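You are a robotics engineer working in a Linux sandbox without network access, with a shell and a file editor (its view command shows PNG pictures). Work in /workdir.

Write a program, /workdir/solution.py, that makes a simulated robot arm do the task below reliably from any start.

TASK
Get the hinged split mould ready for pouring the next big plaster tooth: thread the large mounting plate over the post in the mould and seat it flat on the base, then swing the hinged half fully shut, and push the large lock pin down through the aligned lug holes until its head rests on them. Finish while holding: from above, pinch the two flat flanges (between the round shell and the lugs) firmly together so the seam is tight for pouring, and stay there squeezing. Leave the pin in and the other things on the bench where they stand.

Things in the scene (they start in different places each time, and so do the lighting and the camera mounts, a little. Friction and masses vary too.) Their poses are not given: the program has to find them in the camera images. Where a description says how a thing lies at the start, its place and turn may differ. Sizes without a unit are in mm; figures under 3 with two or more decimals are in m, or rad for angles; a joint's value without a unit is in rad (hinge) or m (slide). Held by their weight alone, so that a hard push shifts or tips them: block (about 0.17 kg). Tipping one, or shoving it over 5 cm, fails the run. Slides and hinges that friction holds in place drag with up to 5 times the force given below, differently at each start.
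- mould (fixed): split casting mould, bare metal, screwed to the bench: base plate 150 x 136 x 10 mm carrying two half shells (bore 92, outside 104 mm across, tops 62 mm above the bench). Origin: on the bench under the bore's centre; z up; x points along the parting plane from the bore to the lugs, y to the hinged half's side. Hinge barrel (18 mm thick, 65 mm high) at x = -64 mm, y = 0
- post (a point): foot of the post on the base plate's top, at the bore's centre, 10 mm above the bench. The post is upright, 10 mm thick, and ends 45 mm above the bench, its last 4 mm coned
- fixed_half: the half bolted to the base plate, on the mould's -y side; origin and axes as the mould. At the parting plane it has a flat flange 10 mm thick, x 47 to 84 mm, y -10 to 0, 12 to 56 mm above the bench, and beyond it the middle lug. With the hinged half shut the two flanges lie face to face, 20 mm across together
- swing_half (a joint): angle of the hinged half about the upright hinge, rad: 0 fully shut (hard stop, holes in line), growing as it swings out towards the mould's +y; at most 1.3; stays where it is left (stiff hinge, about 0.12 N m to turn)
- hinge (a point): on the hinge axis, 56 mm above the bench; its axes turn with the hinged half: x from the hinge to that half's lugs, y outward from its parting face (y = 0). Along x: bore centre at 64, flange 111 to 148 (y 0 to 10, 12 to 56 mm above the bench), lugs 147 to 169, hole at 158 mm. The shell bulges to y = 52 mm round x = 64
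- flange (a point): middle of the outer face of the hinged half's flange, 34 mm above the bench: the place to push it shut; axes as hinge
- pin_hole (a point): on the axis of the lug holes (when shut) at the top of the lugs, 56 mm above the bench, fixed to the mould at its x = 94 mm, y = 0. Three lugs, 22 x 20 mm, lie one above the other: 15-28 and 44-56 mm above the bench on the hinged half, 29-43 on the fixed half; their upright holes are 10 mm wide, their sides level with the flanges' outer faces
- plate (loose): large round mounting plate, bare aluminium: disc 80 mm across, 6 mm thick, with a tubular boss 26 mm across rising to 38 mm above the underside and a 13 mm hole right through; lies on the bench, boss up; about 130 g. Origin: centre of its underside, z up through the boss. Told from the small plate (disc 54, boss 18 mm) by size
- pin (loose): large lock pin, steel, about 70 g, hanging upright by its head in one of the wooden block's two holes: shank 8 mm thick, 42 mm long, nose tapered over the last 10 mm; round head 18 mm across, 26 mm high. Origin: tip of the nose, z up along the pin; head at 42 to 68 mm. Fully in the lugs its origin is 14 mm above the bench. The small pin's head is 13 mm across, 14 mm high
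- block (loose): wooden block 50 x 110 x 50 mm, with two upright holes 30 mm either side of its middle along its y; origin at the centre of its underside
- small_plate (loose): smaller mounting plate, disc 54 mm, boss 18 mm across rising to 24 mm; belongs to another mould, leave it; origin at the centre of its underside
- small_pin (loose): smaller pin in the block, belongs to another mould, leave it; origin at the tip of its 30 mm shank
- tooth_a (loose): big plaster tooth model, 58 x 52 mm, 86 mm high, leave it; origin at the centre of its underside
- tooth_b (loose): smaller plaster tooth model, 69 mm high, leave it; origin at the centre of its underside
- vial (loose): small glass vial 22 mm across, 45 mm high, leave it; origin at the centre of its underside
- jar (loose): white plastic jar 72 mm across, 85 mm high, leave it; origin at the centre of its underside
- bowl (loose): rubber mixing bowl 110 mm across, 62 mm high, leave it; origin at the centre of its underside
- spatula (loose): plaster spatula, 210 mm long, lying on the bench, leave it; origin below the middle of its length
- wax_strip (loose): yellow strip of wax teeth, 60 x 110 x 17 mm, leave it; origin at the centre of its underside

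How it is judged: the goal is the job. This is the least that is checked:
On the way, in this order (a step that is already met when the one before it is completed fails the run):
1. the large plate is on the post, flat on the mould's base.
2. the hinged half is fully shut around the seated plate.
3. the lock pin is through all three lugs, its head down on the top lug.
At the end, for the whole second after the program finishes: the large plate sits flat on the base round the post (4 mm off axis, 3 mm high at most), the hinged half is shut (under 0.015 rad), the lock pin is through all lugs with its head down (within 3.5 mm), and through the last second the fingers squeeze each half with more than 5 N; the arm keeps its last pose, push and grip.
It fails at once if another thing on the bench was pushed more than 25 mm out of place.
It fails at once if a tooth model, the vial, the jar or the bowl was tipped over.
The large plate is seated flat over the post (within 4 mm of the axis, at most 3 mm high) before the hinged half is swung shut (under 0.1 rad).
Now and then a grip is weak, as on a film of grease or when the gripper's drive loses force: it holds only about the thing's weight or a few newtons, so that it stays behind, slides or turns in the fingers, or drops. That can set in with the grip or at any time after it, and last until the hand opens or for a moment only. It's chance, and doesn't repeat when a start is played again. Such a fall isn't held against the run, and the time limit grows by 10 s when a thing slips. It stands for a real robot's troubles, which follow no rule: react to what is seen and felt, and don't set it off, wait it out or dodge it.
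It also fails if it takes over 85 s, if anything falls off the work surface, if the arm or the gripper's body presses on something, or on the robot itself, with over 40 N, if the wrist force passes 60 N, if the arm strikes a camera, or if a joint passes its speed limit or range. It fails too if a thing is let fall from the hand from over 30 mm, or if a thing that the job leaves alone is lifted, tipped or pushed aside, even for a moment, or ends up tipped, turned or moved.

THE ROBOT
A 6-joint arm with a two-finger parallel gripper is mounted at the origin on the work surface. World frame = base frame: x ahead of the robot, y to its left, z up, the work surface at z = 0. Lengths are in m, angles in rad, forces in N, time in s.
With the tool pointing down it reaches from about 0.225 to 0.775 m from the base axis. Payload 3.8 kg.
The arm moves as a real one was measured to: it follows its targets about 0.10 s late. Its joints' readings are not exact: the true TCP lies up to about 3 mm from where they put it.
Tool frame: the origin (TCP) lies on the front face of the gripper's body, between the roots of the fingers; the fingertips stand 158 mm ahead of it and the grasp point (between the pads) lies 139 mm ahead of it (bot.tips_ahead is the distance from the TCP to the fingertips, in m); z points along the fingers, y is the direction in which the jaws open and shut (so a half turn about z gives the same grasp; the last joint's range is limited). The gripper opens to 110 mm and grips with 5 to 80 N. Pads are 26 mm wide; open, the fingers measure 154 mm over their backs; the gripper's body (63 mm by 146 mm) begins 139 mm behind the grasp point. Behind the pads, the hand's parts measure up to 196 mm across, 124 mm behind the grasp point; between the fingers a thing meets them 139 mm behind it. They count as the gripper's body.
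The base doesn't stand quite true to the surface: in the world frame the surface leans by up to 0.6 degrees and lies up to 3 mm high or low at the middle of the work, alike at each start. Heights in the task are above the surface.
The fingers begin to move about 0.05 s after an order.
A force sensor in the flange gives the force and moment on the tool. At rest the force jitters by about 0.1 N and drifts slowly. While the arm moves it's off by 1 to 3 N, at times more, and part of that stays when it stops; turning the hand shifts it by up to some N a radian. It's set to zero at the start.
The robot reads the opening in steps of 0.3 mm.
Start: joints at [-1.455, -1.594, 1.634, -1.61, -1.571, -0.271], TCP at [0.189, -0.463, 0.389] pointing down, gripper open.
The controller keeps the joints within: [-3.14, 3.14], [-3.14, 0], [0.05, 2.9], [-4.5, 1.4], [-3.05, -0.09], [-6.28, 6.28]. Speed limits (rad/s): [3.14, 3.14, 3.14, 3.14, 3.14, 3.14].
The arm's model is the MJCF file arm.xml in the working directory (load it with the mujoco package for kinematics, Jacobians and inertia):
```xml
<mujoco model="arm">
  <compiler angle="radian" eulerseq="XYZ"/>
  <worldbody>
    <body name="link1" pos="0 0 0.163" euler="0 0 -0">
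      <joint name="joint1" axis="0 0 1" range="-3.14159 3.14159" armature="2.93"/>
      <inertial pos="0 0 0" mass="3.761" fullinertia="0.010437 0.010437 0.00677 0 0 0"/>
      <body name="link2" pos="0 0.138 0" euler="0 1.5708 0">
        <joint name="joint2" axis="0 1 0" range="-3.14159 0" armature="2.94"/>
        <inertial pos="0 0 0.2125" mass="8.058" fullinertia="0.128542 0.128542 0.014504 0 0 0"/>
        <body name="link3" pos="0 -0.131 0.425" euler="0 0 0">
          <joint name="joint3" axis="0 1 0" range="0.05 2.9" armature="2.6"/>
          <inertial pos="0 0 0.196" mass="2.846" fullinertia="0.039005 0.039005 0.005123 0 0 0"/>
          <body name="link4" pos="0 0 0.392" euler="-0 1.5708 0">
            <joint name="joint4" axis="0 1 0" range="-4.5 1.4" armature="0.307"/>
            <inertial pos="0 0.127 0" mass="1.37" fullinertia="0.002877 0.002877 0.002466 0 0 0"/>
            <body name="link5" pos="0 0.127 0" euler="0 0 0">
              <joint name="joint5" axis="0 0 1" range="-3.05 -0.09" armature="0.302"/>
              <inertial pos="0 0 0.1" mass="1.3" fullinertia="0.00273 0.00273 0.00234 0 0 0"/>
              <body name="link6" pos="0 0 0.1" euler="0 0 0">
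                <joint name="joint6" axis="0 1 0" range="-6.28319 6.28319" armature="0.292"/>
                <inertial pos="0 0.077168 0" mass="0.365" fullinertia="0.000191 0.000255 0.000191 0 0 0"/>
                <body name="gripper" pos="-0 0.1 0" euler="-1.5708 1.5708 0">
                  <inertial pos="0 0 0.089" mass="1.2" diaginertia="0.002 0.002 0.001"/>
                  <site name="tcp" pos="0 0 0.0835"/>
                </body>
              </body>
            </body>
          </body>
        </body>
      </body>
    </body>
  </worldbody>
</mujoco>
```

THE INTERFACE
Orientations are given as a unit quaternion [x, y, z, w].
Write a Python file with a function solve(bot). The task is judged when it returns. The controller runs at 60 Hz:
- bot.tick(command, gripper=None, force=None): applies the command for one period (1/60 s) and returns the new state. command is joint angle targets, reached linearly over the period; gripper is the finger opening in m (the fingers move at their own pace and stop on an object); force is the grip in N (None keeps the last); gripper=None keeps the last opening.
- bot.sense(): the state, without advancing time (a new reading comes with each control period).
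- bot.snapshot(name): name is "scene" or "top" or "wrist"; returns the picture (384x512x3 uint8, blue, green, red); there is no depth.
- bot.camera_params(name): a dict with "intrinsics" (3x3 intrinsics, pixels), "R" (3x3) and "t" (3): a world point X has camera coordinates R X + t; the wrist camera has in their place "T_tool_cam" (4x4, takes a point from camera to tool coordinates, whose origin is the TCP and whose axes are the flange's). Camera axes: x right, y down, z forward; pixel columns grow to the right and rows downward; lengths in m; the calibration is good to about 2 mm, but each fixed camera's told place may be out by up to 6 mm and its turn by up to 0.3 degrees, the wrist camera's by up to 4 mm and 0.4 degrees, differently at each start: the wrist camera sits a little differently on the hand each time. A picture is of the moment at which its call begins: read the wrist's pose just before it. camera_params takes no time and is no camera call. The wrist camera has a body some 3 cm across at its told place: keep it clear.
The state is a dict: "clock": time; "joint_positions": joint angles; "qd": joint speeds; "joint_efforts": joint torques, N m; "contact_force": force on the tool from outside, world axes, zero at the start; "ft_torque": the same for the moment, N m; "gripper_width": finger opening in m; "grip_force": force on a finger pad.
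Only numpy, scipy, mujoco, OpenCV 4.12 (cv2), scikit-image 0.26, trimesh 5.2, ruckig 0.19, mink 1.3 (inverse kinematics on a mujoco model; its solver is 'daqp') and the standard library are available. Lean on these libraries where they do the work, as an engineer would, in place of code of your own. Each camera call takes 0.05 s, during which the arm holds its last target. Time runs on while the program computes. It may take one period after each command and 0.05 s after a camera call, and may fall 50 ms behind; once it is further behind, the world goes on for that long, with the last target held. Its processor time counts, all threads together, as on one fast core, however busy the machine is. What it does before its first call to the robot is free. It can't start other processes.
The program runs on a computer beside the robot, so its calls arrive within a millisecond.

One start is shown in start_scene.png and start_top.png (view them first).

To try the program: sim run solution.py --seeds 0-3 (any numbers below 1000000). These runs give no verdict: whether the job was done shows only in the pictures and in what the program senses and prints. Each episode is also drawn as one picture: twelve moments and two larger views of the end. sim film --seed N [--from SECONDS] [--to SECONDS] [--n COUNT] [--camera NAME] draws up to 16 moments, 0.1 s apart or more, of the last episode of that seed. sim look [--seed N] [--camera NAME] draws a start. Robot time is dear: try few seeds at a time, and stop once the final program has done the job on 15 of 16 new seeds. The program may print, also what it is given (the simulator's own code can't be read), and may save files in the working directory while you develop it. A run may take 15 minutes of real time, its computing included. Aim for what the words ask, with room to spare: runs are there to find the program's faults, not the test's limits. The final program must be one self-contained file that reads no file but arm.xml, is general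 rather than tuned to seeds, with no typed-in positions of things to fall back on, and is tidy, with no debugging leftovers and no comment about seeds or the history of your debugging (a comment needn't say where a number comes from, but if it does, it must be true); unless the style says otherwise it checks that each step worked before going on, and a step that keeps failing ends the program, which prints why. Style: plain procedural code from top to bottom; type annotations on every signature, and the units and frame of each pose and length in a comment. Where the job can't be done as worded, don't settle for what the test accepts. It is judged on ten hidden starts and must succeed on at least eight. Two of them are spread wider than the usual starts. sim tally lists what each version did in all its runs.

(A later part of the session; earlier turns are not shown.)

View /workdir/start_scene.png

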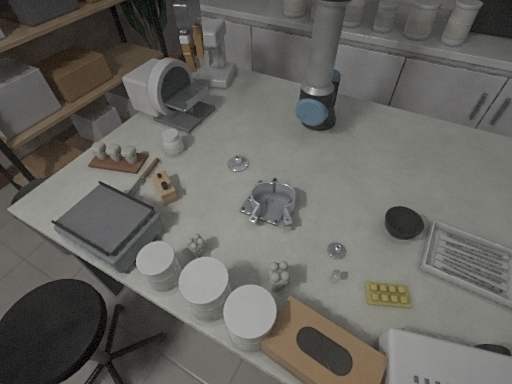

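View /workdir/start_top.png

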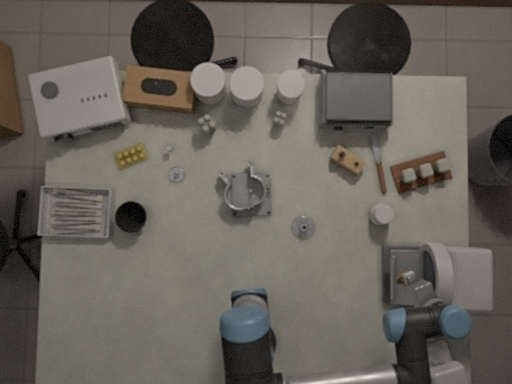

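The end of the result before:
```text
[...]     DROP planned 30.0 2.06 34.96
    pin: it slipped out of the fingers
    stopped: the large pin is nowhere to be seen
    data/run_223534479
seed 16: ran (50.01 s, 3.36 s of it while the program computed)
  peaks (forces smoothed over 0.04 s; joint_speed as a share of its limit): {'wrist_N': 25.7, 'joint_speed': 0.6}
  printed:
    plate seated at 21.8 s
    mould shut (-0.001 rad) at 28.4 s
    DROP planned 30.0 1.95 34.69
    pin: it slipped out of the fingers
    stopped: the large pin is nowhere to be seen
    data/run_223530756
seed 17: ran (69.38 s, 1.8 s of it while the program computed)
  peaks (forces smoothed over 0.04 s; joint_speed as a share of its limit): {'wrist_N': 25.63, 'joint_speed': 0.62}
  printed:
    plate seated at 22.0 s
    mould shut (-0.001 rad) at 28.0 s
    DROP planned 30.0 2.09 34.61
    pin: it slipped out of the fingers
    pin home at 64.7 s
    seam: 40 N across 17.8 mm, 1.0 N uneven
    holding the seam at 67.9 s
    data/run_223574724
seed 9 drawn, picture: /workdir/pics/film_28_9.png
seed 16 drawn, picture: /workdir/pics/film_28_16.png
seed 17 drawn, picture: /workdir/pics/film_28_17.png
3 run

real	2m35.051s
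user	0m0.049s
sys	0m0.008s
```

```bash
cd /workdir; cat data/run_223534479.txt; echo ------; cat data/run_223530756.txt; wc -l solution.py; cat dev/show.py; ls pics | tail -20
```

```bash
cd /workdir; cat dev/d_task.py
```

```text
0.00 darkness -6
0.00 darkness 4
0.00 darkness 4
0.00 darkness -1
0.00 darkness 31
0.00 darkness 30
0.00 darkness 2
0.00 darkness 32
0.00 darkness 34
0.00 darkness 0
0.00 darkness 0
0.00 darkness 0
0.00 darkness 0
0.00 darkness 0
0.00 darkness 0
0.00 darkness 0
0.00 darkness 0
0.00 darkness 0
0.00 darkness -26
0.00 darkness -31
0.00 darkness -36
0.00 darkness -18
0.00 darkness -24
0.00 darkness -27
0.00 darkness -9
0.00 darkness -9
0.00 darkness -15
0.00 darkness 20
0.00 darkness 35
0.00 darkness 40
0.00 darkness 20
0.00 darkness 39
0.00 darkness 43
0.00 darkness 10
0.00 darkness 18
0.00 darkness 18
0.00 darkness 4
0.00 darkness 1
0.00 darkness 9
0.00 darkness 11
0.00 darkness 4
0.00 darkness -4
0.00 darkness 10
0.00 darkness 5
0.00 darkness -7
0.00 darkness 22
0.00 darkness 34
0.00 darkness 35
0.00 darkness 36
0.00 darkness 48
0.00 darkness 47
0.00 darkness 24
0.00 darkness 32
0.00 darkness 26
0.00 darkness 9
0.00 darkness 11
0.00 darkness 3
0.00 darkness 5
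0.00 darkness 6
0.00 darkness 5
0.00 darkness -2
0.00 darkness 1
0.00 darkness 0
0.00 darkness -2
0.00 darkness -2
0.00 darkness -3
0.00 darkness -3
0.00 darkness -3
0.00 darkness -5
0.00 darkness -3
0.00 darkness -3
0.00 darkness -4
0.00 darkness -30
0.00 darkness -26
0.00 darkness -18
0.00 darkness -34
0.00 darkness -29
0.00 darkness -23
0.00 darkness -27
0.00 darkness -28
0.00 darkness -15
0.00 darkness -1
0.00 darkness -2
0.00 darkness -3
0.00 darkness -1
0.00 darkness -1
0.00 darkness -2
0.00 darkness 1
0.00 darkness -2
0.00 darkness -2
0.00 darkness -3
0.00 darkness 0
0.00 darkness 0
0.00 darkness -3
0.00 darkness 3
0.00 darkness 2
0.00 darkness -1
0.00 darkness 5
0.00 darkness 4
0.00 darkness -1
0.00 darkness -1
0.00 darkness 0
0.00 darkness -1
0.00 darkness -1
0.00 darkness -1
0.00 darkness 0
0.00 darkness -1
0.00 darkness -1
0.00 darkness -12
0.00 darkness -9
0.00 darkness -1
0.00 darkness -17
0.00 darkness -10
0.00 darkness -2
0.00 darkness -16
0.00 darkness -7
0.00 darkness -1
0.00 darkness -1
0.00 darkness 0
0.00 darkness 0
0.00 darkness -1
0.00 darkness 0
0.00 darkness 0
0.00 darkness -1
0.00 darkness 0
0.00 darkness 0
0.00 darkness -9
0.00 darkness -18
0.00 darkness -10
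0.00 darkness -18
0.00 darkness -15
0.00 darkness -6
0.00 darkness -15
0.00 darkness -7
0.00 darkness -2
0.00 darkness 0
0.00 darkness 0
0.00 darkness 0
0.00 darkness -1
0.00 darkness 0
0.00 darkness 0
0.00 darkness -1
0.00 darkness 0
0.00 darkness 0
2.55 match_mould [576.2 -14.6   1.2  -2.6   1.3 487.1 932. ]
4.26 match_mould [578.4 -14.8   0.6  -3.6   1.5 488.2 934.4]
5.81 match_mould [578.1 -12.8   1.2  -2.8   0.9 489.4 927.7]
8.94 press (22.0, array([-1.8,  0.6,  8. ]), array([639.7,  14. ,  55. ])) v=0.015 lim=8.0 peak=10.3
8.94 touch 0.05701651435969954
8.94 calibrate_on_mould (array([577.2, -13.7,   1. ,  -2.3,   2.2, 488.7, 932. ]), array([ -65.9,   10.5, -222.7]))
8.94 calibrate_on_mould None
11.01 support 0.69 (array([ 385.8, -198.7,    0.8]), array([ 0., -0.,  1.]), array([ 1.,  0., -0.]))
11.01 support 0.03 (array([270.4, -75.9,   1. ]), array([0., 0., 1.]), array([ 1., -0., -0.]))
12.60 press (np.float64(68.5), None, array([ 385.8, -198.7,   46.8])) v=0.2 lim=8.0 peak=3.3
13.58 press (np.float64(32.0), None, array([ 385.8, -198.7,   14.8])) v=0.06 lim=8.0 peak=2.0
13.97 set_fingers ((0.0, 10.0), 23.2, 10.0)
14.17 set_fingers ((0.0, 40.0), 22.4, 40.0)
16.22 plate_in_hand ((array([ 0.,  0., 14.]), array([-0.,  0., -1.]), array([-1.,  0.,  0.])), (array([ 0.,  0., 14.]), array([-0.,  0., -1.]), array([-1.,  0.,  0.])))
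18.04 press (np.float64(23.0), None, array([577.3, -13.5,  63. ])) v=0.035 lim=5.0 peak=1.8
18.94 press (np.float64(11.0), None, array([577.3, -13.5,  52. ])) v=0.015 lim=5.0 peak=1.6
19.79 press (np.float64(23.0), None, array([577.3, -13.5,  29. ])) v=0.035 lim=5.0 peak=1.5
20.29 press (np.float64(7.0), array([-3.1,  1.4,  9.6]), array([577.3, -13.5,  24.5])) v=0.012 lim=5.0 peak=10.2
20.59 set_fingers ((0.04,), 40.0, 0.0)
21.82 match_mould [577.3 -13.6   0.8  -2.9   2.5 487.7 934.2]
21.82 support 0.75 (array([578.1, -13.8,   8.9]), array([-0.,  0.,  1.]), array([0.88, 0.47, 0.  ]))
24.34 press (np.float64(76.3), None, array([514.5,  92.9,  39. ])) v=0.09 lim=8.0 peak=2.2
26.84 press (12.0, array([-6.3, 12.7,  4.6]), array([630.3,  37.4,  39. ])) v=0.012 lim=14.0 peak=16.3
28.48 match_mould [577.3 -13.7   1.2  -1.5   0.6 487.2  -0.4]
29.91 support 0.68 (array([ 618.4, -188.5,    1.1]), array([0., 0., 1.]), array([-0.99, -0.17,  0.  ]))
29.91 support 0.65 (array([ 623.6, -218. ,    9.1]), array([-0., -0.,  1.]), array([ 1., -0.,  0.]))
29.91 support 0.36 (array([ 624.4, -217.4,    9.1]), array([0., 0., 1.]), array([ 1.,  0., -0.]))
29.91 support 0.35 (array([ 611.5, -159.8,    9.1]), array([-0., -0.,  1.]), array([ 1., -0.,  0.]))
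29.91 support 0.76 (array([ 613.4, -159.2,    9.1]), array([ 0., -0.,  1.]), array([ 1.,  0., -0.]))
31.55 press (np.float64(39.2), None, array([ 623.6, -218. ,   84.1])) v=0.2 lim=8.0 peak=2.5
32.53 press (np.float64(28.0), None, array([ 623.6, -218. ,   56.1])) v=0.05 lim=8.0 peak=1.9
32.90 set_fingers ((0.0, 10.0), 15.5, 10.0)
33.10 set_fingers ((0.0, 30.0), 14.7, 30.0)
36.48 darkness 7
36.48 support 0.53 (array([648.8, -18. ,  10. ]), array([-0.,  0.,  1.]), array([ 0.43, -0.9 ,  0.  ]))
36.48 darkness 11
36.48 support 0.34 (array([ 546. , -105.5,   10. ]), array([0., 0., 1.]), array([ 0.91,  0.42, -0.  ]))
36.48 darkness 13
36.48 support 0.32 (array([ 630.1, -138.9,   10. ]), array([-0., -0.,  1.]), array([ 0.5 , -0.87, -0.  ]))
36.48 darkness -47
36.48 support 0.00 (array([ 686.2, -288.8,   10.1]), array([-0.,  0.,  1.]), array([ 0.11, -0.99,  0.  ]))
36.48 darkness 45
36.48 support 0.00 (array([ 606.4, -181.2,   10. ]), array([0., 0., 1.]), array([ 0.73, -0.68, -0.  ]))
36.48 darkness -7
36.48 support 0.12 (array([ 748.8, -229.4,   10.1]), array([-0., -0.,  1.]), array([ 0.03, -1.  , -0.  ]))
36.48 darkness -1
36.48 support 0.17 (array([ 594.5, -231.2,   10.1]), array([-0., -0.,  1.]), array([-0.29,  0.96,  0.  ]))
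36.48 darkness 0
36.48 support 0.02 (array([590.9, 167.1,  10. ]), array([-0.,  0.,  1.]), array([ 0.67, -0.74,  0.  ]))
36.48 darkness -2
36.48 support 0.00 (array([541.6, 163.4,  10. ]), array([-0., -0.,  1.]), array([ 1., -0.,  0.]))
37.88 darkness 16
37.88 support 0.34 (array([ 535.2, -104.3,   10. ]), array([-0., -0.,  1.]), array([-0.56,  0.83,  0.  ]))
37.88 darkness 6
37.88 support 0.33 (array([ 592.6, -145.9,   10.1]), array([-0.,  0.,  1.]), array([ 0.06, -1.  ,  0.  ]))
37.88 darkness 2
37.88 support 0.34 (array([483.7,  -6.8,  10. ]), array([-0., -0.,  1.]), array([ 0.38, -0.93, -0.  ]))
37.88 darkness -25
37.88 support 0.01 (array([ 486.4, -288.8,   10.1]), array([-0.,  0.,  1.]), array([ 0.11, -0.99,  0.  ]))
37.88 darkness 6
37.88 support 0.20 (array([ 605.7, -228. ,   10. ]), array([ 0., -0.,  1.]), array([-0.34,  0.94,  0.  ]))
37.88 darkness -38
37.88 support 0.01 (array([323.8,  48. ,  10. ]), array([-0.,  0.,  1.]), array([-0.8,  0.6, -0. ]))
37.88 darkness -4
37.88 support 0.00 (array([392.6, 193.9,  10. ]), array([-0.,  0.,  1.]), array([ 0.36,  0.93, -0.  ]))
37.88 darkness -1
37.88 support 0.00 (array([ 335.7, -131.4,   10. ]), array([-0., -0.,  1.]), array([0.77, 0.63, 0.  ]))
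37.88 darkness 0
37.88 support 0.00 (array([ 384.9, -245. ,   10. ]), array([0., 0., 1.]), array([ 0.96,  0.29, -0.  ]))
37.88 darkness -1
37.88 support 0.00 (array([493.7, 171.4,  10. ]), array([ 0., -0.,  1.]), array([-0.63, -0.78, -0.  ]))
37.88 darkness 0
37.88 support 0.02 (array([471.6, 132.3,  10. ]), array([-0., -0.,  1.]), array([0.9 , 0.44, 0.  ]))
37.88 darkness -1
37.88 support 0.01 (array([419.9, 107.6,  10. ]), array([-0., -0.,  1.]), array([0.06, 1.  , 0.  ]))
39.40 darkness 24
39.40 support 0.43 (array([ 634.6, -146.9,   10. ]), array([-0., -0.,  1.]), array([ 0.5 , -0.87, -0.  ]))
39.40 darkness -28
39.40 support 0.00 (array([ 735.4, -276.3,   10.3]), array([-0.,  0.,  1.]), array([-0.02, -1.  ,  0.  ]))
39.40 darkness -12
39.40 support 0.26 (array([660.4, -41.1,  10.1]), array([0., 0., 1.]), array([ 0.51, -0.86,  0.  ]))
39.40 darkness 1
39.40 support 0.25 (array([654.4,  35.9,  10. ]), array([ 0., -0.,  1.]), array([-0.85, -0.53, -0.  ]))
39.40 darkness -21
39.40 support 0.06 (array([709.6, 187. ,  10.2]), array([-0., -0.,  1.]), array([ 0.44, -0.9 , -0.  ]))
39.40 darkness 0
39.40 support 0.26 (array([ 593.9, -258.4,   10. ]), array([-0., -0.,  1.]), array([-0.27,  0.96,  0.  ]))
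41.01 darkness 53
41.01 support 0.48 (array([ 544.9, -112.2,   10.1]), array([ 0., -0.,  1.]), array([ 0.86,  0.51, -0.  ]))
41.01 darkness 22
41.01 support 0.39 (array([ 609.4, -388.9,   10. ]), array([-0., -0.,  1.]), array([-1.  , -0.05, -0.  ]))
41.01 darkness 22
41.01 support 0.33 (array([ 527. , -383.4,   10.1]), array([-0.,  0.,  1.]), array([1.  , 0.01, 0.  ]))
41.01 darkness 20
41.01 support 0.12 (array([ 656.1, -218. ,    9.9]), array([0., 0., 1.]), array([-0.17,  0.98, -0.  ]))
41.01 darkness -5
41.01 support 0.33 (array([ 591.4, -104.4,   10. ]), array([-0.,  0.,  1.]), array([-0.98, -0.2 , -0.  ]))
41.01 darkness -3
41.01 support 0.22 (array([ 629.7, -136. ,   10.1]), array([0., 0., 1.]), array([ 0.28, -0.96,  0.  ]))
41.01 darkness 6
41.01 support 0.15 (array([ 652.6, -167.1,   10.1]), array([0., 0., 1.]), array([ 0.06, -1.  ,  0.  ]))
41.01 darkness 5
41.01 support 0.31 (array([ 616.2, -483.8,   10. ]), array([-0., -0.,  1.]), array([ 0.42, -0.91, -0.  ]))
41.01 darkness 3
41.01 support 0.28 (array([ 537.2, -503. ,   10. ]), array([-0.,  0.,  1.]), array([0.91, 0.41, 0.  ]))
41.01 darkness -11
41.01 support 0.09 (array([ 582.5, -473.7,   10. ]), array([-0., -0.,  1.]), array([-0.94, -0.35, -0.  ]))
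41.01 darkness 1
41.01 support 0.20 (array([ 628.3, -282.3,   10. ]), array([-0.,  0.,  1.]), array([-0.55,  0.84, -0.  ]))
41.01 darkness -36
41.01 support 0.01 (array([ 474.2, -251.7,   10. ]), array([-0.,  0.,  1.]), array([-0.81,  0.59, -0.  ]))
42.42 darkness -20
42.42 support 0.30 (array([526.4, -85.8,  10. ]), array([ 0., -0.,  1.]), array([-0.45,  0.89,  0.  ]))
42.42 darkness 59
42.42 support 0.12 (array([ 624.3, -174.9,   10.1]), array([-0.,  0.,  1.]), array([ 0.67, -0.74,  0.  ]))
44.31 darkness -4
44.31 support 0.02 (array([473.8, 488.8,  10.2]), array([0., 0., 1.]), array([ 1.  ,  0.04, -0.  ]))
44.31 darkness -14
44.31 support 0.01 (array([473.5, 393.7,  10. ]), array([-0.,  0.,  1.]), array([-0.72,  0.7 , -0.  ]))
44.31 darkness 37
44.31 support 0.13 (array([586. , 358.5,  10. ]), array([-0.,  0.,  1.]), array([ 0.43, -0.9 ,  0.  ]))
44.31 darkness 28
44.31 support 0.17 (array([652.2, 293.2,  10.1]), array([-0., -0.,  1.]), array([-0.72,  0.69, -0.  ]))
44.31 darkness -8
44.31 support 0.04 (array([523.1, 489.7,  10.1]), array([-0., -0.,  1.]), array([-1.  ,  0.02, -0.  ]))
44.31 darkness -35
44.31 support 0.06 (array([770.1, 140.1,  10. ]), array([0., 0., 1.]), array([ 0.26,  0.97, -0.  ]))
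44.31 darkness -13
44.31 support 0.22 (array([489.5,  28. ,  10.2]), array([-0., -0.,  1.]), array([0.91, 0.41, 0.  ]))
44.31 darkness -46
44.31 support 0.01 (array([629.5,  58.4,  10. ]), array([0., 0., 1.]), array([ 0.11, -0.99,  0.  ]))
44.31 darkness 0
44.31 support 0.02 (array([486.6, 205. ,  10. ]), array([0., 0., 1.]), array([-0.86, -0.51,  0.  ]))
44.31 darkness -1
44.31 support 0.01 (array([533.9, 238.4,  10. ]), array([0., 0., 1.]), array([-0.97, -0.25,  0.  ]))
46.79 darkness 22
46.79 support 0.35 (array([ 520.4, -383.2,   10.1]), array([-0.,  0.,  1.]), array([ 1., -0.,  0.]))
46.79 darkness 21
46.79 support 0.35 (array([ 574.4, -389. ,   10. ]), array([-0., -0.,  1.]), array([-1.  , -0.05, -0.  ]))
46.79 darkness 3
46.79 support 0.33 (array([ 534.7, -507.9,   10. ]), array([0., 0., 1.]), array([ 0.18, -0.98,  0.  ]))
46.79 darkness -26
46.79 support 0.04 (array([ 283.3, -492.7,   10. ]), array([ 0., -0.,  1.]), array([ 0.21, -0.98, -0.  ]))
46.79 darkness -27
46.79 support 0.18 (array([ 350.4, -521.1,   10.1]), array([ 0., -0.,  1.]), array([-0.04,  1.  ,  0.  ]))
46.79 darkness 10
46.79 support 0.35 (array([ 343.8, -456. ,    9.9]), array([-0., -0.,  1.]), array([-0.09, -1.  , -0.  ]))
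46.79 darkness 20
46.79 support 0.22 (array([ 434.4, -458.6,   10. ]), array([-0., -0.,  1.]), array([ 0.35, -0.94, -0.  ]))
46.79 darkness 0
46.79 support 0.29 (array([ 551.2, -561.6,   10.1]), array([ 0., -0.,  1.]), array([-0.41,  0.91,  0.  ]))
46.79 darkness -15
46.79 support 0.02 (array([ 434.7, -575.9,   10.1]), array([-0.,  0.,  1.]), array([ 0.11, -0.99,  0.  ]))
46.79 darkness -16
46.79 support 0.07 (array([ 292.5, -560.8,    9.9]), array([-0., -0.,  1.]), array([0.05, 1.  , 0.  ]))
46.79 darkness -34
46.79 support 0.00 (array([ 275. , -253.2,   10. ]), array([-0.,  0.,  1.]), array([-0.8,  0.6, -0. ]))
46.79 darkness -1
46.79 support 0.00 (array([ 276.2, -107. ,   10. ]), array([0., 0., 1.]), array([-0.86, -0.5 ,  0.  ]))
46.79 darkness -1
46.79 support 0.00 (array([ 387.6, -223.4,   10. ]), array([0., 0., 1.]), array([ 0.93,  0.36, -0.  ]))
46.79 darkness 0
46.79 support 0.02 (array([ 332.5, -118.5,   10. ]), array([-0., -0.,  1.]), array([0.86, 0.51, 0.  ]))
46.79 darkness -1
46.79 support 0.01 (array([ 435. , -126. ,   10.1]), array([-0.,  0.,  1.]), array([-0.21,  0.98, -0.  ]))
46.79 darkness 0
46.79 support 0.00 (array([ 456.8, -228.5,   10. ]), array([0., 0., 1.]), array([ 0.34,  0.94, -0.  ]))
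49.16 darkness -63
49.16 support 0.01 (array([431.3, 489.7,  10. ]), array([-0.,  0.,  1.]), array([-0.99,  0.17, -0.  ]))
49.16 darkness -60
49.16 support 0.05 (array([362. , 495.1,  10.1]), array([-0.,  0.,  1.]), array([-0.59, -0.81,  0.  ]))
49.16 darkness 11
49.16 support 0.20 (array([478. ,  16.5,  10. ]), array([ 0., -0.,  1.]), array([ 0.89,  0.46, -0.  ]))
49.16 darkness -12
49.16 support 0.18 (array([349. , 392.2,  10.1]), array([ 0., -0.,  1.]), array([ 0.44, -0.9 , -0.  ]))
49.16 darkness -12
49.16 support 0.02 (array([318.9, 442.1,  10. ]), array([0., 0., 1.]), array([ 0.67,  0.74, -0.  ]))
49.16 darkness -6
49.16 support 0.12 (array([441.4, 436. ,  10.1]), array([-0., -0.,  1.]), array([ 0.45, -0.89, -0.  ]))
49.16 darkness -2
49.16 support 0.17 (array([450.6, 389.8,  10. ]), array([-0., -0.,  1.]), array([-0.08,  1.  ,  0.  ]))
49.16 darkness -8
49.16 support 0.26 (array([371.4, 356.7,  10. ]), array([-0.,  0.,  1.]), array([-0.57,  0.82, -0.  ]))
49.16 darkness -30
49.16 support 0.00 (array([436.5,  10.7,  10.1]), array([-0.,  0.,  1.]), array([ 0.1 , -0.99,  0.  ]))
49.16 darkness -54
49.16 support 0.00 (array([271.5, 350.4,  10.1]), array([ 0., -0.,  1.]), array([-0.8,  0.6,  0. ]))
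49.16 darkness -1
49.16 support 0.00 (array([564.5, 197. ,  10. ]), array([-0., -0.,  1.]), array([-0.58, -0.81, -0.  ]))
49.16 darkness -1
49.16 support 0.00 (array([529.3, 238.9,  10. ]), array([-0., -0.,  1.]), array([-0.95, -0.31, -0.  ]))
49.16 darkness 1
49.16 support 0.01 (array([290.1, 148.2,  10. ]), array([ 0., -0.,  1.]), array([ 0.43, -0.9 , -0.  ]))
49.16 darkness -1
49.16 support 0.01 (array([309.5,  50.5,  10. ]), array([ 0., -0.,  1.]), array([ 0.98,  0.22, -0.  ]))
< truncated lines 340-414 >
...s 0
0.00 darkness -7
0.00 darkness -6
0.00 darkness -2
0.00 darkness -2
0.00 darkness -2
0.00 darkness -1
0.00 darkness 0
0.00 darkness -1
0.00 darkness -1
0.00 darkness -9
0.00 darkness -22
0.00 darkness -21
0.00 darkness -10
0.00 darkness -25
0.00 darkness -28
0.00 darkness -11
0.00 darkness -10
0.00 darkness -23
0.00 darkness 11
0.00 darkness 9
0.00 darkness 8
0.00 darkness 12
0.00 darkness 14
0.00 darkness 16
0.00 darkness 5
0.00 darkness 6
0.00 darkness 4
0.00 darkness -5
0.00 darkness -8
0.00 darkness -12
0.00 darkness -7
0.00 darkness -12
0.00 darkness -14
0.00 darkness -10
0.00 darkness -13
0.00 darkness -14
0.00 darkness 4
0.00 darkness 4
0.00 darkness 0
0.00 darkness 3
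0.00 darkness 4
0.00 darkness -3
0.00 darkness 4
0.00 darkness 5
0.00 darkness -5
0.00 darkness -4
0.00 darkness -4
0.00 darkness -2
0.00 darkness -3
0.00 darkness -2
0.00 darkness 2
0.00 darkness 1
0.00 darkness 5
0.00 darkness 6
0.00 darkness 0
0.00 darkness 0
0.00 darkness -1
0.00 darkness 0
0.00 darkness -1
0.00 darkness -1
0.00 darkness -2
0.00 darkness -2
0.00 darkness -2
0.00 darkness 6
0.00 darkness 2
0.00 darkness 3
0.00 darkness 11
0.00 darkness 4
0.00 darkness -5
0.00 darkness 11
0.00 darkness 3
0.00 darkness -7
2.59 match_mould [589.8 -49.8   0.6   1.4  -0.7 -61.9 871.3]
4.28 match_mould [585.9 -52.1   0.5   1.4  -0.6 -65.6 875.7]
5.83 match_mould [587.8 -55.8   0.6   1.2  -1.5 -64.5 875.9]
8.94 press (22.0, array([-1.8,  0.6,  9.2]), array([656.2, -62.3,  54.9])) v=0.015 lim=8.0 peak=10.8
8.94 touch 0.05717358043218484
8.94 calibrate_on_mould (array([588.8, -52.9,   1.2,   1.3,  -2.6, -64.6, 874.5]), array([ -68.3,    8.8, -223.3]))
8.94 calibrate_on_mould None
10.93 support 0.65 (array([ 552.1, -368.7,    0.2]), array([ 0., -0.,  1.]), array([ 1.,  0., -0.]))
10.93 support 0.16 (array([ 590. , -239.6,    1.3]), array([0., 0., 1.]), array([ 1., -0., -0.]))
12.51 press (np.float64(68.7), None, array([ 552.1, -368.7,   46.2])) v=0.2 lim=8.0 peak=3.9
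13.47 press (np.float64(32.0), None, array([ 552.1, -368.7,   14.2])) v=0.06 lim=8.0 peak=1.8
13.82 set_fingers ((0.0, 10.0), 23.7, 10.0)
14.03 set_fingers ((0.0, 40.0), 22.4, 40.0)
16.18 plate_in_hand ((array([ 0.,  0., 14.]), array([ 0.,  0., -1.]), array([-1., -0., -0.])), (array([ 0.,  0., 14.]), array([ 0.,  0., -1.]), array([-1., -0., -0.])))
17.99 press (np.float64(23.0), None, array([588.7, -52.9,  63.2])) v=0.035 lim=5.0 peak=1.6
18.89 press (np.float64(11.0), None, array([588.7, -52.9,  52.2])) v=0.015 lim=5.0 peak=1.4
19.74 press (np.float64(23.0), None, array([588.7, -52.9,  29.2])) v=0.035 lim=5.0 peak=1.7
20.29 press (np.float64(7.0), array([-1.5,  0.6,  8.3]), array([588.7, -52.9,  24.1])) v=0.012 lim=5.0 peak=9.1
20.59 set_fingers ((0.04,), 40.0, 0.0)
21.82 match_mould [588.9 -52.8   1.4   0.5  -2.1 -63.7 872.8]
21.82 support 0.83 (array([589.6, -53.5,  10.3]), array([-0.01, -0.  ,  1.  ]), array([ 1.  , -0.06,  0.01]))
24.28 press (np.float64(75.7), None, array([598.1,  66.5,  39.2])) v=0.09 lim=8.0 peak=2.7
26.75 press (12.0, array([ 1.8, 14. ,  0.4]), array([660.4, -37.5,  39.2])) v=0.012 lim=14.0 peak=14.7
28.38 match_mould [588.7 -52.8   0.8  -0.6  -1.3 -60.3  -1.4]
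29.83 support 0.78 (array([ 602.2, -226.9,    1.8]), array([ 0., -0.,  1.]), array([-0.91,  0.42,  0.  ]))
29.83 support 0.63 (array([ 589.7, -254. ,    9.8]), array([ 0., -0.,  1.]), array([ 1.,  0., -0.]))
29.83 support 0.44 (array([ 588.8, -254.5,    9.8]), array([-0., -0.,  1.]), array([ 1., -0.,  0.]))
29.83 support 0.47 (array([ 615. , -198.7,    9.8]), array([0., 0., 1.]), array([ 1.,  0., -0.]))
29.83 support 0.87 (array([ 614.9, -199.9,    9.8]), array([-0., -0.,  1.]), array([1., 0., 0.]))
31.41 press (np.float64(38.1), None, array([ 589.7, -254. ,   84.8])) v=0.2 lim=8.0 peak=2.2
32.38 press (np.float64(28.0), None, array([ 589.7, -254. ,   56.8])) v=0.05 lim=8.0 peak=1.9
32.74 set_fingers ((0.0, 10.0), 15.5, 10.0)
32.94 set_fingers ((0.0, 30.0), 14.7, 30.1)
36.23 darkness 26
36.23 support 0.63 (array([ 593.2, -163. ,   10.2]), array([0., 0., 1.]), array([ 0.74,  0.67, -0.  ]))
36.23 darkness 11
36.23 support 0.34 (array([ 635.6, -183.1,   10.1]), array([-0., -0.,  1.]), array([-0.95,  0.31, -0.  ]))
36.23 darkness -15
36.23 support 0.03 (array([ 749.9, -224.4,   10.2]), array([0., 0., 1.]), array([-0., -1.,  0.]))
36.23 darkness -41
36.23 support 0.00 (array([567.9,  47.2,  10.2]), array([ 0., -0.,  1.]), array([-0.37,  0.93,  0.  ]))
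36.23 darkness -55
36.23 support 0.00 (array([ 551.3, -305.4,   10.3]), array([0., 0., 1.]), array([-0.42, -0.91,  0.  ]))
36.23 darkness -10
36.23 support 0.16 (array([541.8,  81.3,  10.3]), array([ 0., -0.,  1.]), array([-0.19,  0.98,  0.  ]))
36.23 darkness 2
36.23 support 0.25 (array([637.4,   9. ,  10.2]), array([0., 0., 1.]), array([-0.98,  0.2 ,  0.  ]))
36.23 darkness 3
36.23 support 0.35 (array([507. , -98.5,  10.2]), array([-0., -0.,  1.]), array([-0.05,  1.  ,  0.  ]))
36.23 darkness 37
36.23 support 0.24 (array([504.6, -38.7,  10.2]), array([-0., -0.,  1.]), array([ 0.7 , -0.72, -0.  ]))
36.23 darkness -33
36.23 support 0.05 (array([ 638.5, -139.5,   10.2]), array([-0.,  0.,  1.]), array([ 0.31,  0.95, -0.  ]))
37.64 darkness 25
37.64 support 0.34 (array([ 567. , -257.1,   10.2]), array([0., 0., 1.]), array([ 0.27,  0.96, -0.  ]))
37.64 darkness 19
37.64 support 0.27 (array([518.3,  13.9,  10.2]), array([-0.,  0.,  1.]), array([0.98, 0.18, 0.  ]))
37.64 darkness -9
37.64 support 0.28 (array([ 337.4, -344.2,   10.2]), array([0., 0., 1.]), array([-0.5 , -0.87,  0.  ]))
37.64 darkness 14
37.64 support 0.17 (array([ 589.4, -202.7,   10.1]), array([ 0., -0.,  1.]), array([-0.46, -0.89, -0.  ]))
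37.64 darkness 7
37.64 support 0.29 (array([505.8, -99.8,  10.1]), array([0., 0., 1.]), array([-0.12,  0.99, -0.  ]))
37.64 darkness 22
37.64 support 0.19 (array([571.4,  15.8,  10.2]), array([ 0., -0.,  1.]), array([-0.85, -0.52,  0.  ]))
37.64 darkness -12
37.64 support 0.16 (array([341.8,  81.3,  10.3]), array([ 0., -0.,  1.]), array([-0.19,  0.98,  0.  ]))
37.64 darkness -38
37.64 support 0.00 (array([ 360.5, -286. ,   10.2]), array([0., 0., 1.]), array([-0.25, -0.97,  0.  ]))
37.64 darkness -1
37.64 support 0.04 (array([431. ,  66.6,  10.1]), array([ 0., -0.,  1.]), array([-0.15,  0.99,  0.  ]))
37.64 darkness -1
37.64 support 0.00 (array([ 379.3, -131.6,   10.2]), array([-0., -0.,  1.]), array([-0.96, -0.27, -0.  ]))
37.64 darkness -1
37.64 support 0.03 (array([ 312.2, -129.3,   10.2]), array([-0.,  0.,  1.]), array([-1.  , -0.09, -0.  ]))
37.64 darkness 0
37.64 support 0.01 (array([313.5, -97. ,  10.2]), array([-0., -0.,  1.]), array([-0.31,  0.95,  0.  ]))
39.38 darkness 11
39.38 support 0.40 (array([ 635.8, -184.7,   10.1]), array([ 0., -0.,  1.]), array([-0.95,  0.31,  0.  ]))
39.38 darkness 34
39.38 support 0.48 (array([ 595.7, -160.4,   10.2]), array([-0., -0.,  1.]), array([0.72, 0.69, 0.  ]))
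39.38 darkness -13
39.38 support 0.17 (array([606.1,  81.2,  10.3]), array([ 0., -0.,  1.]), array([-0.19,  0.98,  0.  ]))
39.38 darkness -4
39.38 support 0.24 (array([ 583.4, -196.4,   10.1]), array([-0., -0.,  1.]), array([-0.53, -0.85, -0.  ]))
39.38 darkness 0
39.38 support 0.30 (array([ 591.8, -326.8,   10.1]), array([-0., -0.,  1.]), array([-0.32, -0.95, -0.  ]))
39.38 darkness -4
39.38 support 0.09 (array([738.6,  31.5,  10.3]), array([-0., -0.,  1.]), array([0.21, 0.98, 0.  ]))
39.38 darkness -12
39.38 support 0.18 (array([674.6, -46.3,  10.2]), array([ 0., -0.,  1.]), array([-0.99,  0.11,  0.  ]))
41.07 darkness -7
41.07 support 0.28 (array([ 618. , -482.4,   10.2]), array([0., 0., 1.]), array([ 0.45, -0.89,  0.  ]))
41.07 darkness 16
41.07 support 0.26 (array([ 465. , -418. ,   10.1]), array([-0., -0.,  1.]), array([-0.99,  0.16, -0.  ]))
41.07 darkness -8
41.07 support 0.34 (array([ 567.9, -426.4,   10.1]), array([-0., -0.,  1.]), array([-0.98,  0.19, -0.  ]))
41.07 darkness 20
41.07 support 0.39 (array([ 603.8, -277.6,   10.1]), array([-0.,  0.,  1.]), array([ 0.53,  0.85, -0.  ]))
41.07 darkness 9
41.07 support 0.41 (array([ 626.6, -229.4,   10.1]), array([-0.,  0.,  1.]), array([-0.42, -0.91, -0.  ]))
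41.07 darkness 0
41.07 support 0.32 (array([ 538.2, -520.3,   10.2]), array([-0.,  0.,  1.]), array([ 0.17, -0.98,  0.  ]))
41.07 darkness 69
41.07 support 0.13 (array([ 611.9, -175.3,   10.1]), array([-0.,  0.,  1.]), array([ 0.14, -0.99,  0.  ]))
41.07 darkness -9
41.07 support 0.28 (array([ 548.5, -484.8,   10.2]), array([ 0., -0.,  1.]), array([ 0.97,  0.24, -0.  ]))
41.07 darkness -11
41.07 support 0.17 (array([ 491.8, -187.1,   10.3]), array([ 0., -0.,  1.]), array([-0.19,  0.98,  0.  ]))
41.07 darkness 0
41.07 support 0.30 (array([ 477.5, -595. ,   10.1]), array([-0., -0.,  1.]), array([-0.32, -0.95, -0.  ]))
41.07 darkness -7
41.07 support 0.16 (array([ 565.2, -200.3,    9.9]), array([0., 0., 1.]), array([ 0.49,  0.87, -0.  ]))
43.45 darkness -31
43.45 support 0.22 (array([508.9, -19.6,  10.1]), array([-0., -0.,  1.]), array([-0.12, -0.99, -0.  ]))
43.45 darkness 21
43.45 support 0.36 (array([576.7,  22.7,  10.2]), array([0., 0., 1.]), array([-1.  , -0.03,  0.  ]))
43.45 darkness 17
43.45 support 0.32 (array([525.4,  26.6,  10.2]), array([-0.,  0.,  1.]), array([ 0.98, -0.19,  0.  ]))
43.45 darkness 0
43.45 support 0.36 (array([661.5, 402.4,  10.3]), array([ 0., -0.,  1.]), array([ 0.44, -0.9 , -0.  ]))
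43.45 darkness 0
43.45 support 0.38 (array([709.7, 329.5,  10.1]), array([0., 0., 1.]), array([-0.61,  0.79, -0.  ]))
43.45 darkness 3
43.45 support 0.27 (array([687.2, -70.8,  10.1]), array([-0.,  0.,  1.]), array([-1.  , -0.08, -0.  ]))
43.45 darkness -14
43.45 support 0.15 (array([491.5, 381.2,  10.3]), array([ 0., -0.,  1.]), array([-0.18,  0.98,  0.  ]))
43.45 darkness -24
43.45 support 0.23 (array([523.6, 329.5,  10.2]), array([ 0., -0.,  1.]), array([-0.35,  0.94,  0.  ]))
43.45 darkness 15
43.45 support 0.29 (array([699.6, -19.8,  10.2]), array([0., 0., 1.]), array([ 0.06, -1.  ,  0.  ]))
43.45 darkness 23
43.45 support 0.24 (array([734.3, 211.5,  10.2]), array([-0., -0.,  1.]), array([0.07, 1.  , 0.  ]))
43.45 darkness -1
43.45 support 0.02 (array([570. , 153.2,  10.2]), array([-0.,  0.,  1.]), array([ 0.04,  1.  , -0.  ]))
43.45 darkness -1
43.45 support 0.02 (array([481. , 153.8,  10.2]), array([0., 0., 1.]), array([ 0.05, -1.  ,  0.  ]))
43.45 darkness 0
43.45 support 0.00 (array([500.3, 199.6,  10.2]), array([0., 0., 1.]), array([-0.02,  1.  , -0.  ]))
45.77 darkness 17
45.77 support 0.32 (array([ 376.2, -415.2,   10.2]), array([0., 0., 1.]), array([ 1.  ,  0.06, -0.  ]))
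45.77 darkness 15
45.77 support 0.26 (array([ 466.2, -419.5,   10.1]), array([-0.,  0.,  1.]), array([-0.99,  0.17, -0.  ]))
45.77 darkness -70
45.77 support 0.14 (array([ 279.4, -469.8,   10.3]), array([0., 0., 1.]), array([-1.  ,  0.08,  0.  ]))
45.77 darkness -9
45.77 support 0.15 (array([ 292.8, -597.5,   10.1]), array([-0., -0.,  1.]), array([-0.42, -0.91, -0.  ]))
45.77 darkness 22
45.77 support 0.26 (array([ 331.2, -593.6,   10.1]), array([-0., -0.,  1.]), array([ 0.1, -1. , -0. ]))
45.77 darkness -4
45.77 support 0.13 (array([ 335.1, -454.8,   10.2]), array([-0.,  0.,  1.]), array([ 0.29, -0.96,  0.  ]))
45.77 darkness -14
45.77 support 0.16 (array([ 291.7, -187. ,   10.3]), array([ 0., -0.,  1.]), array([-0.19,  0.98,  0.  ]))
45.77 darkness -24
45.77 support 0.08 (array([ 358.1, -530.4,   10.2]), array([-0., -0.,  1.]), array([-0.26, -0.97, -0.  ]))
45.77 darkness 9
45.77 support 0.21 (array([ 351.7, -341.5,   10.2]), array([ 0., -0.,  1.]), array([0.12, 0.99, 0.  ]))
45.77 darkness 0
45.77 support 0.14 (array([ 533.4, -506.8,   10.2]), array([ 0., -0.,  1.]), array([ 0.09, -1.  , -0.  ]))
45.77 darkness 1
45.77 support 0.18 (array([ 345.3, -282. ,   10.2]), array([ 0., -0.,  1.]), array([ 0.14, -0.99, -0.  ]))
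45.77 darkness -13
45.77 support 0.06 (array([ 259.3, -384.9,   10.2]), array([ 0., -0.,  1.]), array([-1.,  0.,  0.]))
45.77 darkness -1
45.77 support 0.03 (array([ 533. , -551.7,   10.2]), array([ 0., -0.,  1.]), array([-0.27,  0.96,  0.  ]))
45.77 darkness -11
45.77 support 0.00 (array([ 294.9, -521.8,   10.2]), array([-0., -0.,  1.]), array([0.04, 1.  , 0.  ]))
45.77 darkness -3
45.77 support 0.03 (array([ 411.6, -215.9,   10.2]), array([-0., -0.,  1.]), array([0.16, 0.99, 0.  ]))
45.77 darkness 1
45.77 support 0.03 (array([ 544. , -275.7,   10.2]), array([-0.,  0.,  1.]), array([-0.03,  1.  , -0.  ]))
48.18 darkness -16
48.18 support 0.30 (array([510.9, -12.4,  10.2]), array([0., 0., 1.]), array([-0.12, -0.99,  0.  ]))
48.18 darkness -56
48.18 support 0.05 (array([447.7, 381.5,  10.2]), array([ 0., -0.,  1.]), array([-0.82, -0.58,  0.  ]))
48.18 darkness -20
48.18 support 0.23 (array([396.9, 355.3,  10.2]), array([ 0., -0.,  1.]), array([ 0.89,  0.45, -0.  ]))
48.18 darkness -85
48.18 support 0.04 (array([343. , 374.1,  10.2]), array([-0., -0.,  1.]), array([ 0.89, -0.46,  0.  ]))
48.18 darkness -10
48.18 support 0.17 (array([291.6, 381.2,  10.3]), array([ 0., -0.,  1.]), array([-0.18,  0.98,  0.  ]))
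48.18 darkness 3
48.18 support 0.27 (array([277.4, -27.1,  10.1]), array([-0., -0.,  1.]), array([-0.31, -0.95, -0.  ]))
48.18 darkness 0
48.18 support 0.26 (array([306.9, 334.9,  10.1]), array([-0.,  0.,  1.]), array([-0.21,  0.98, -0.  ]))
48.18 darkness 20
48.18 support 0.09 (array([513.4, 338.6,  10.1]), array([0., 0., 1.]), array([-0.95,  0.31,  0.  ]))
48.18 darkness 4
48.18 support 0.13 (array([516.2, 305.4,  10.2]), array([ 0., -0.,  1.]), array([-0.99, -0.12,  0.  ]))
48.18 darkness -3
48.18 support 0.00 (array([405.7, -63.8,  10.2]), array([ 0., -0.,  1.]), array([-0.95,  0.32,  0.  ]))
48.18 darkness -1
48.18 support 0.00 (array([369.6, -71.9,  10.2]), array([-0.,  0.,  1.]), array([-0.22, -0.98,  0.  ]))
48.18 darkness 1
48.18 support 0.02 (array([413.7,  58. ,  10.2]), array([-0.,  0.,  1.]), array([0.97, 0.23, 0.  ]))
48.18 darkness 0
48.18 support 0.01 (array([460.7, 134.4,  10.2]), array([-0., -0.,  1.]), array([-0.92,  0.38,  0.  ]))
48.18 darkness -1
48.18 support 0.02 (array([392.9, 136.5,  10.2]), array([-0., -0.,  1.]), array([1.  , 0.06, 0.  ]))
1117 solution.py
import pickle,sys,cv2,numpy as np
ims=[]
for a in sys.argv[1:]:
    name,t0,t1=(a.split(':')+['0','999'])[:3] if ':' not in a else a.split(':')
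    d=pickle.load(open(f'data/run_{name}.pkl','rb'))
    for i,(n,s,im) in enumerate([x for x in d['shots'] if x[0]=='wrist']):
        if float(t0)<=s['clock']<=float(t1):
            im=im.copy(); cv2.putText(im,f"{name[-4:]} #{i} t={s['clock']:.1f}",(5,15),0,.5,(0,255,255)); ims.append(im[:340])
ims+=[ims[0]*0]*(-len(ims)%4)
cv2.imwrite('m.png',np.vstack([np.hstack(ims[i:i+4]) for i in range(0,len(ims),4)]))
look_44.png
look_45.png
look_46.png
look_47.png
look_48.png
look_49.png
look_5.png
look_50.png
look_51.png
look_52.png
look_53.png
look_54.png
look_55.png
look_56.png
look_57.png
look_6.png
look_7.png
look_8.png
look_9.png
part_0_15.png
```

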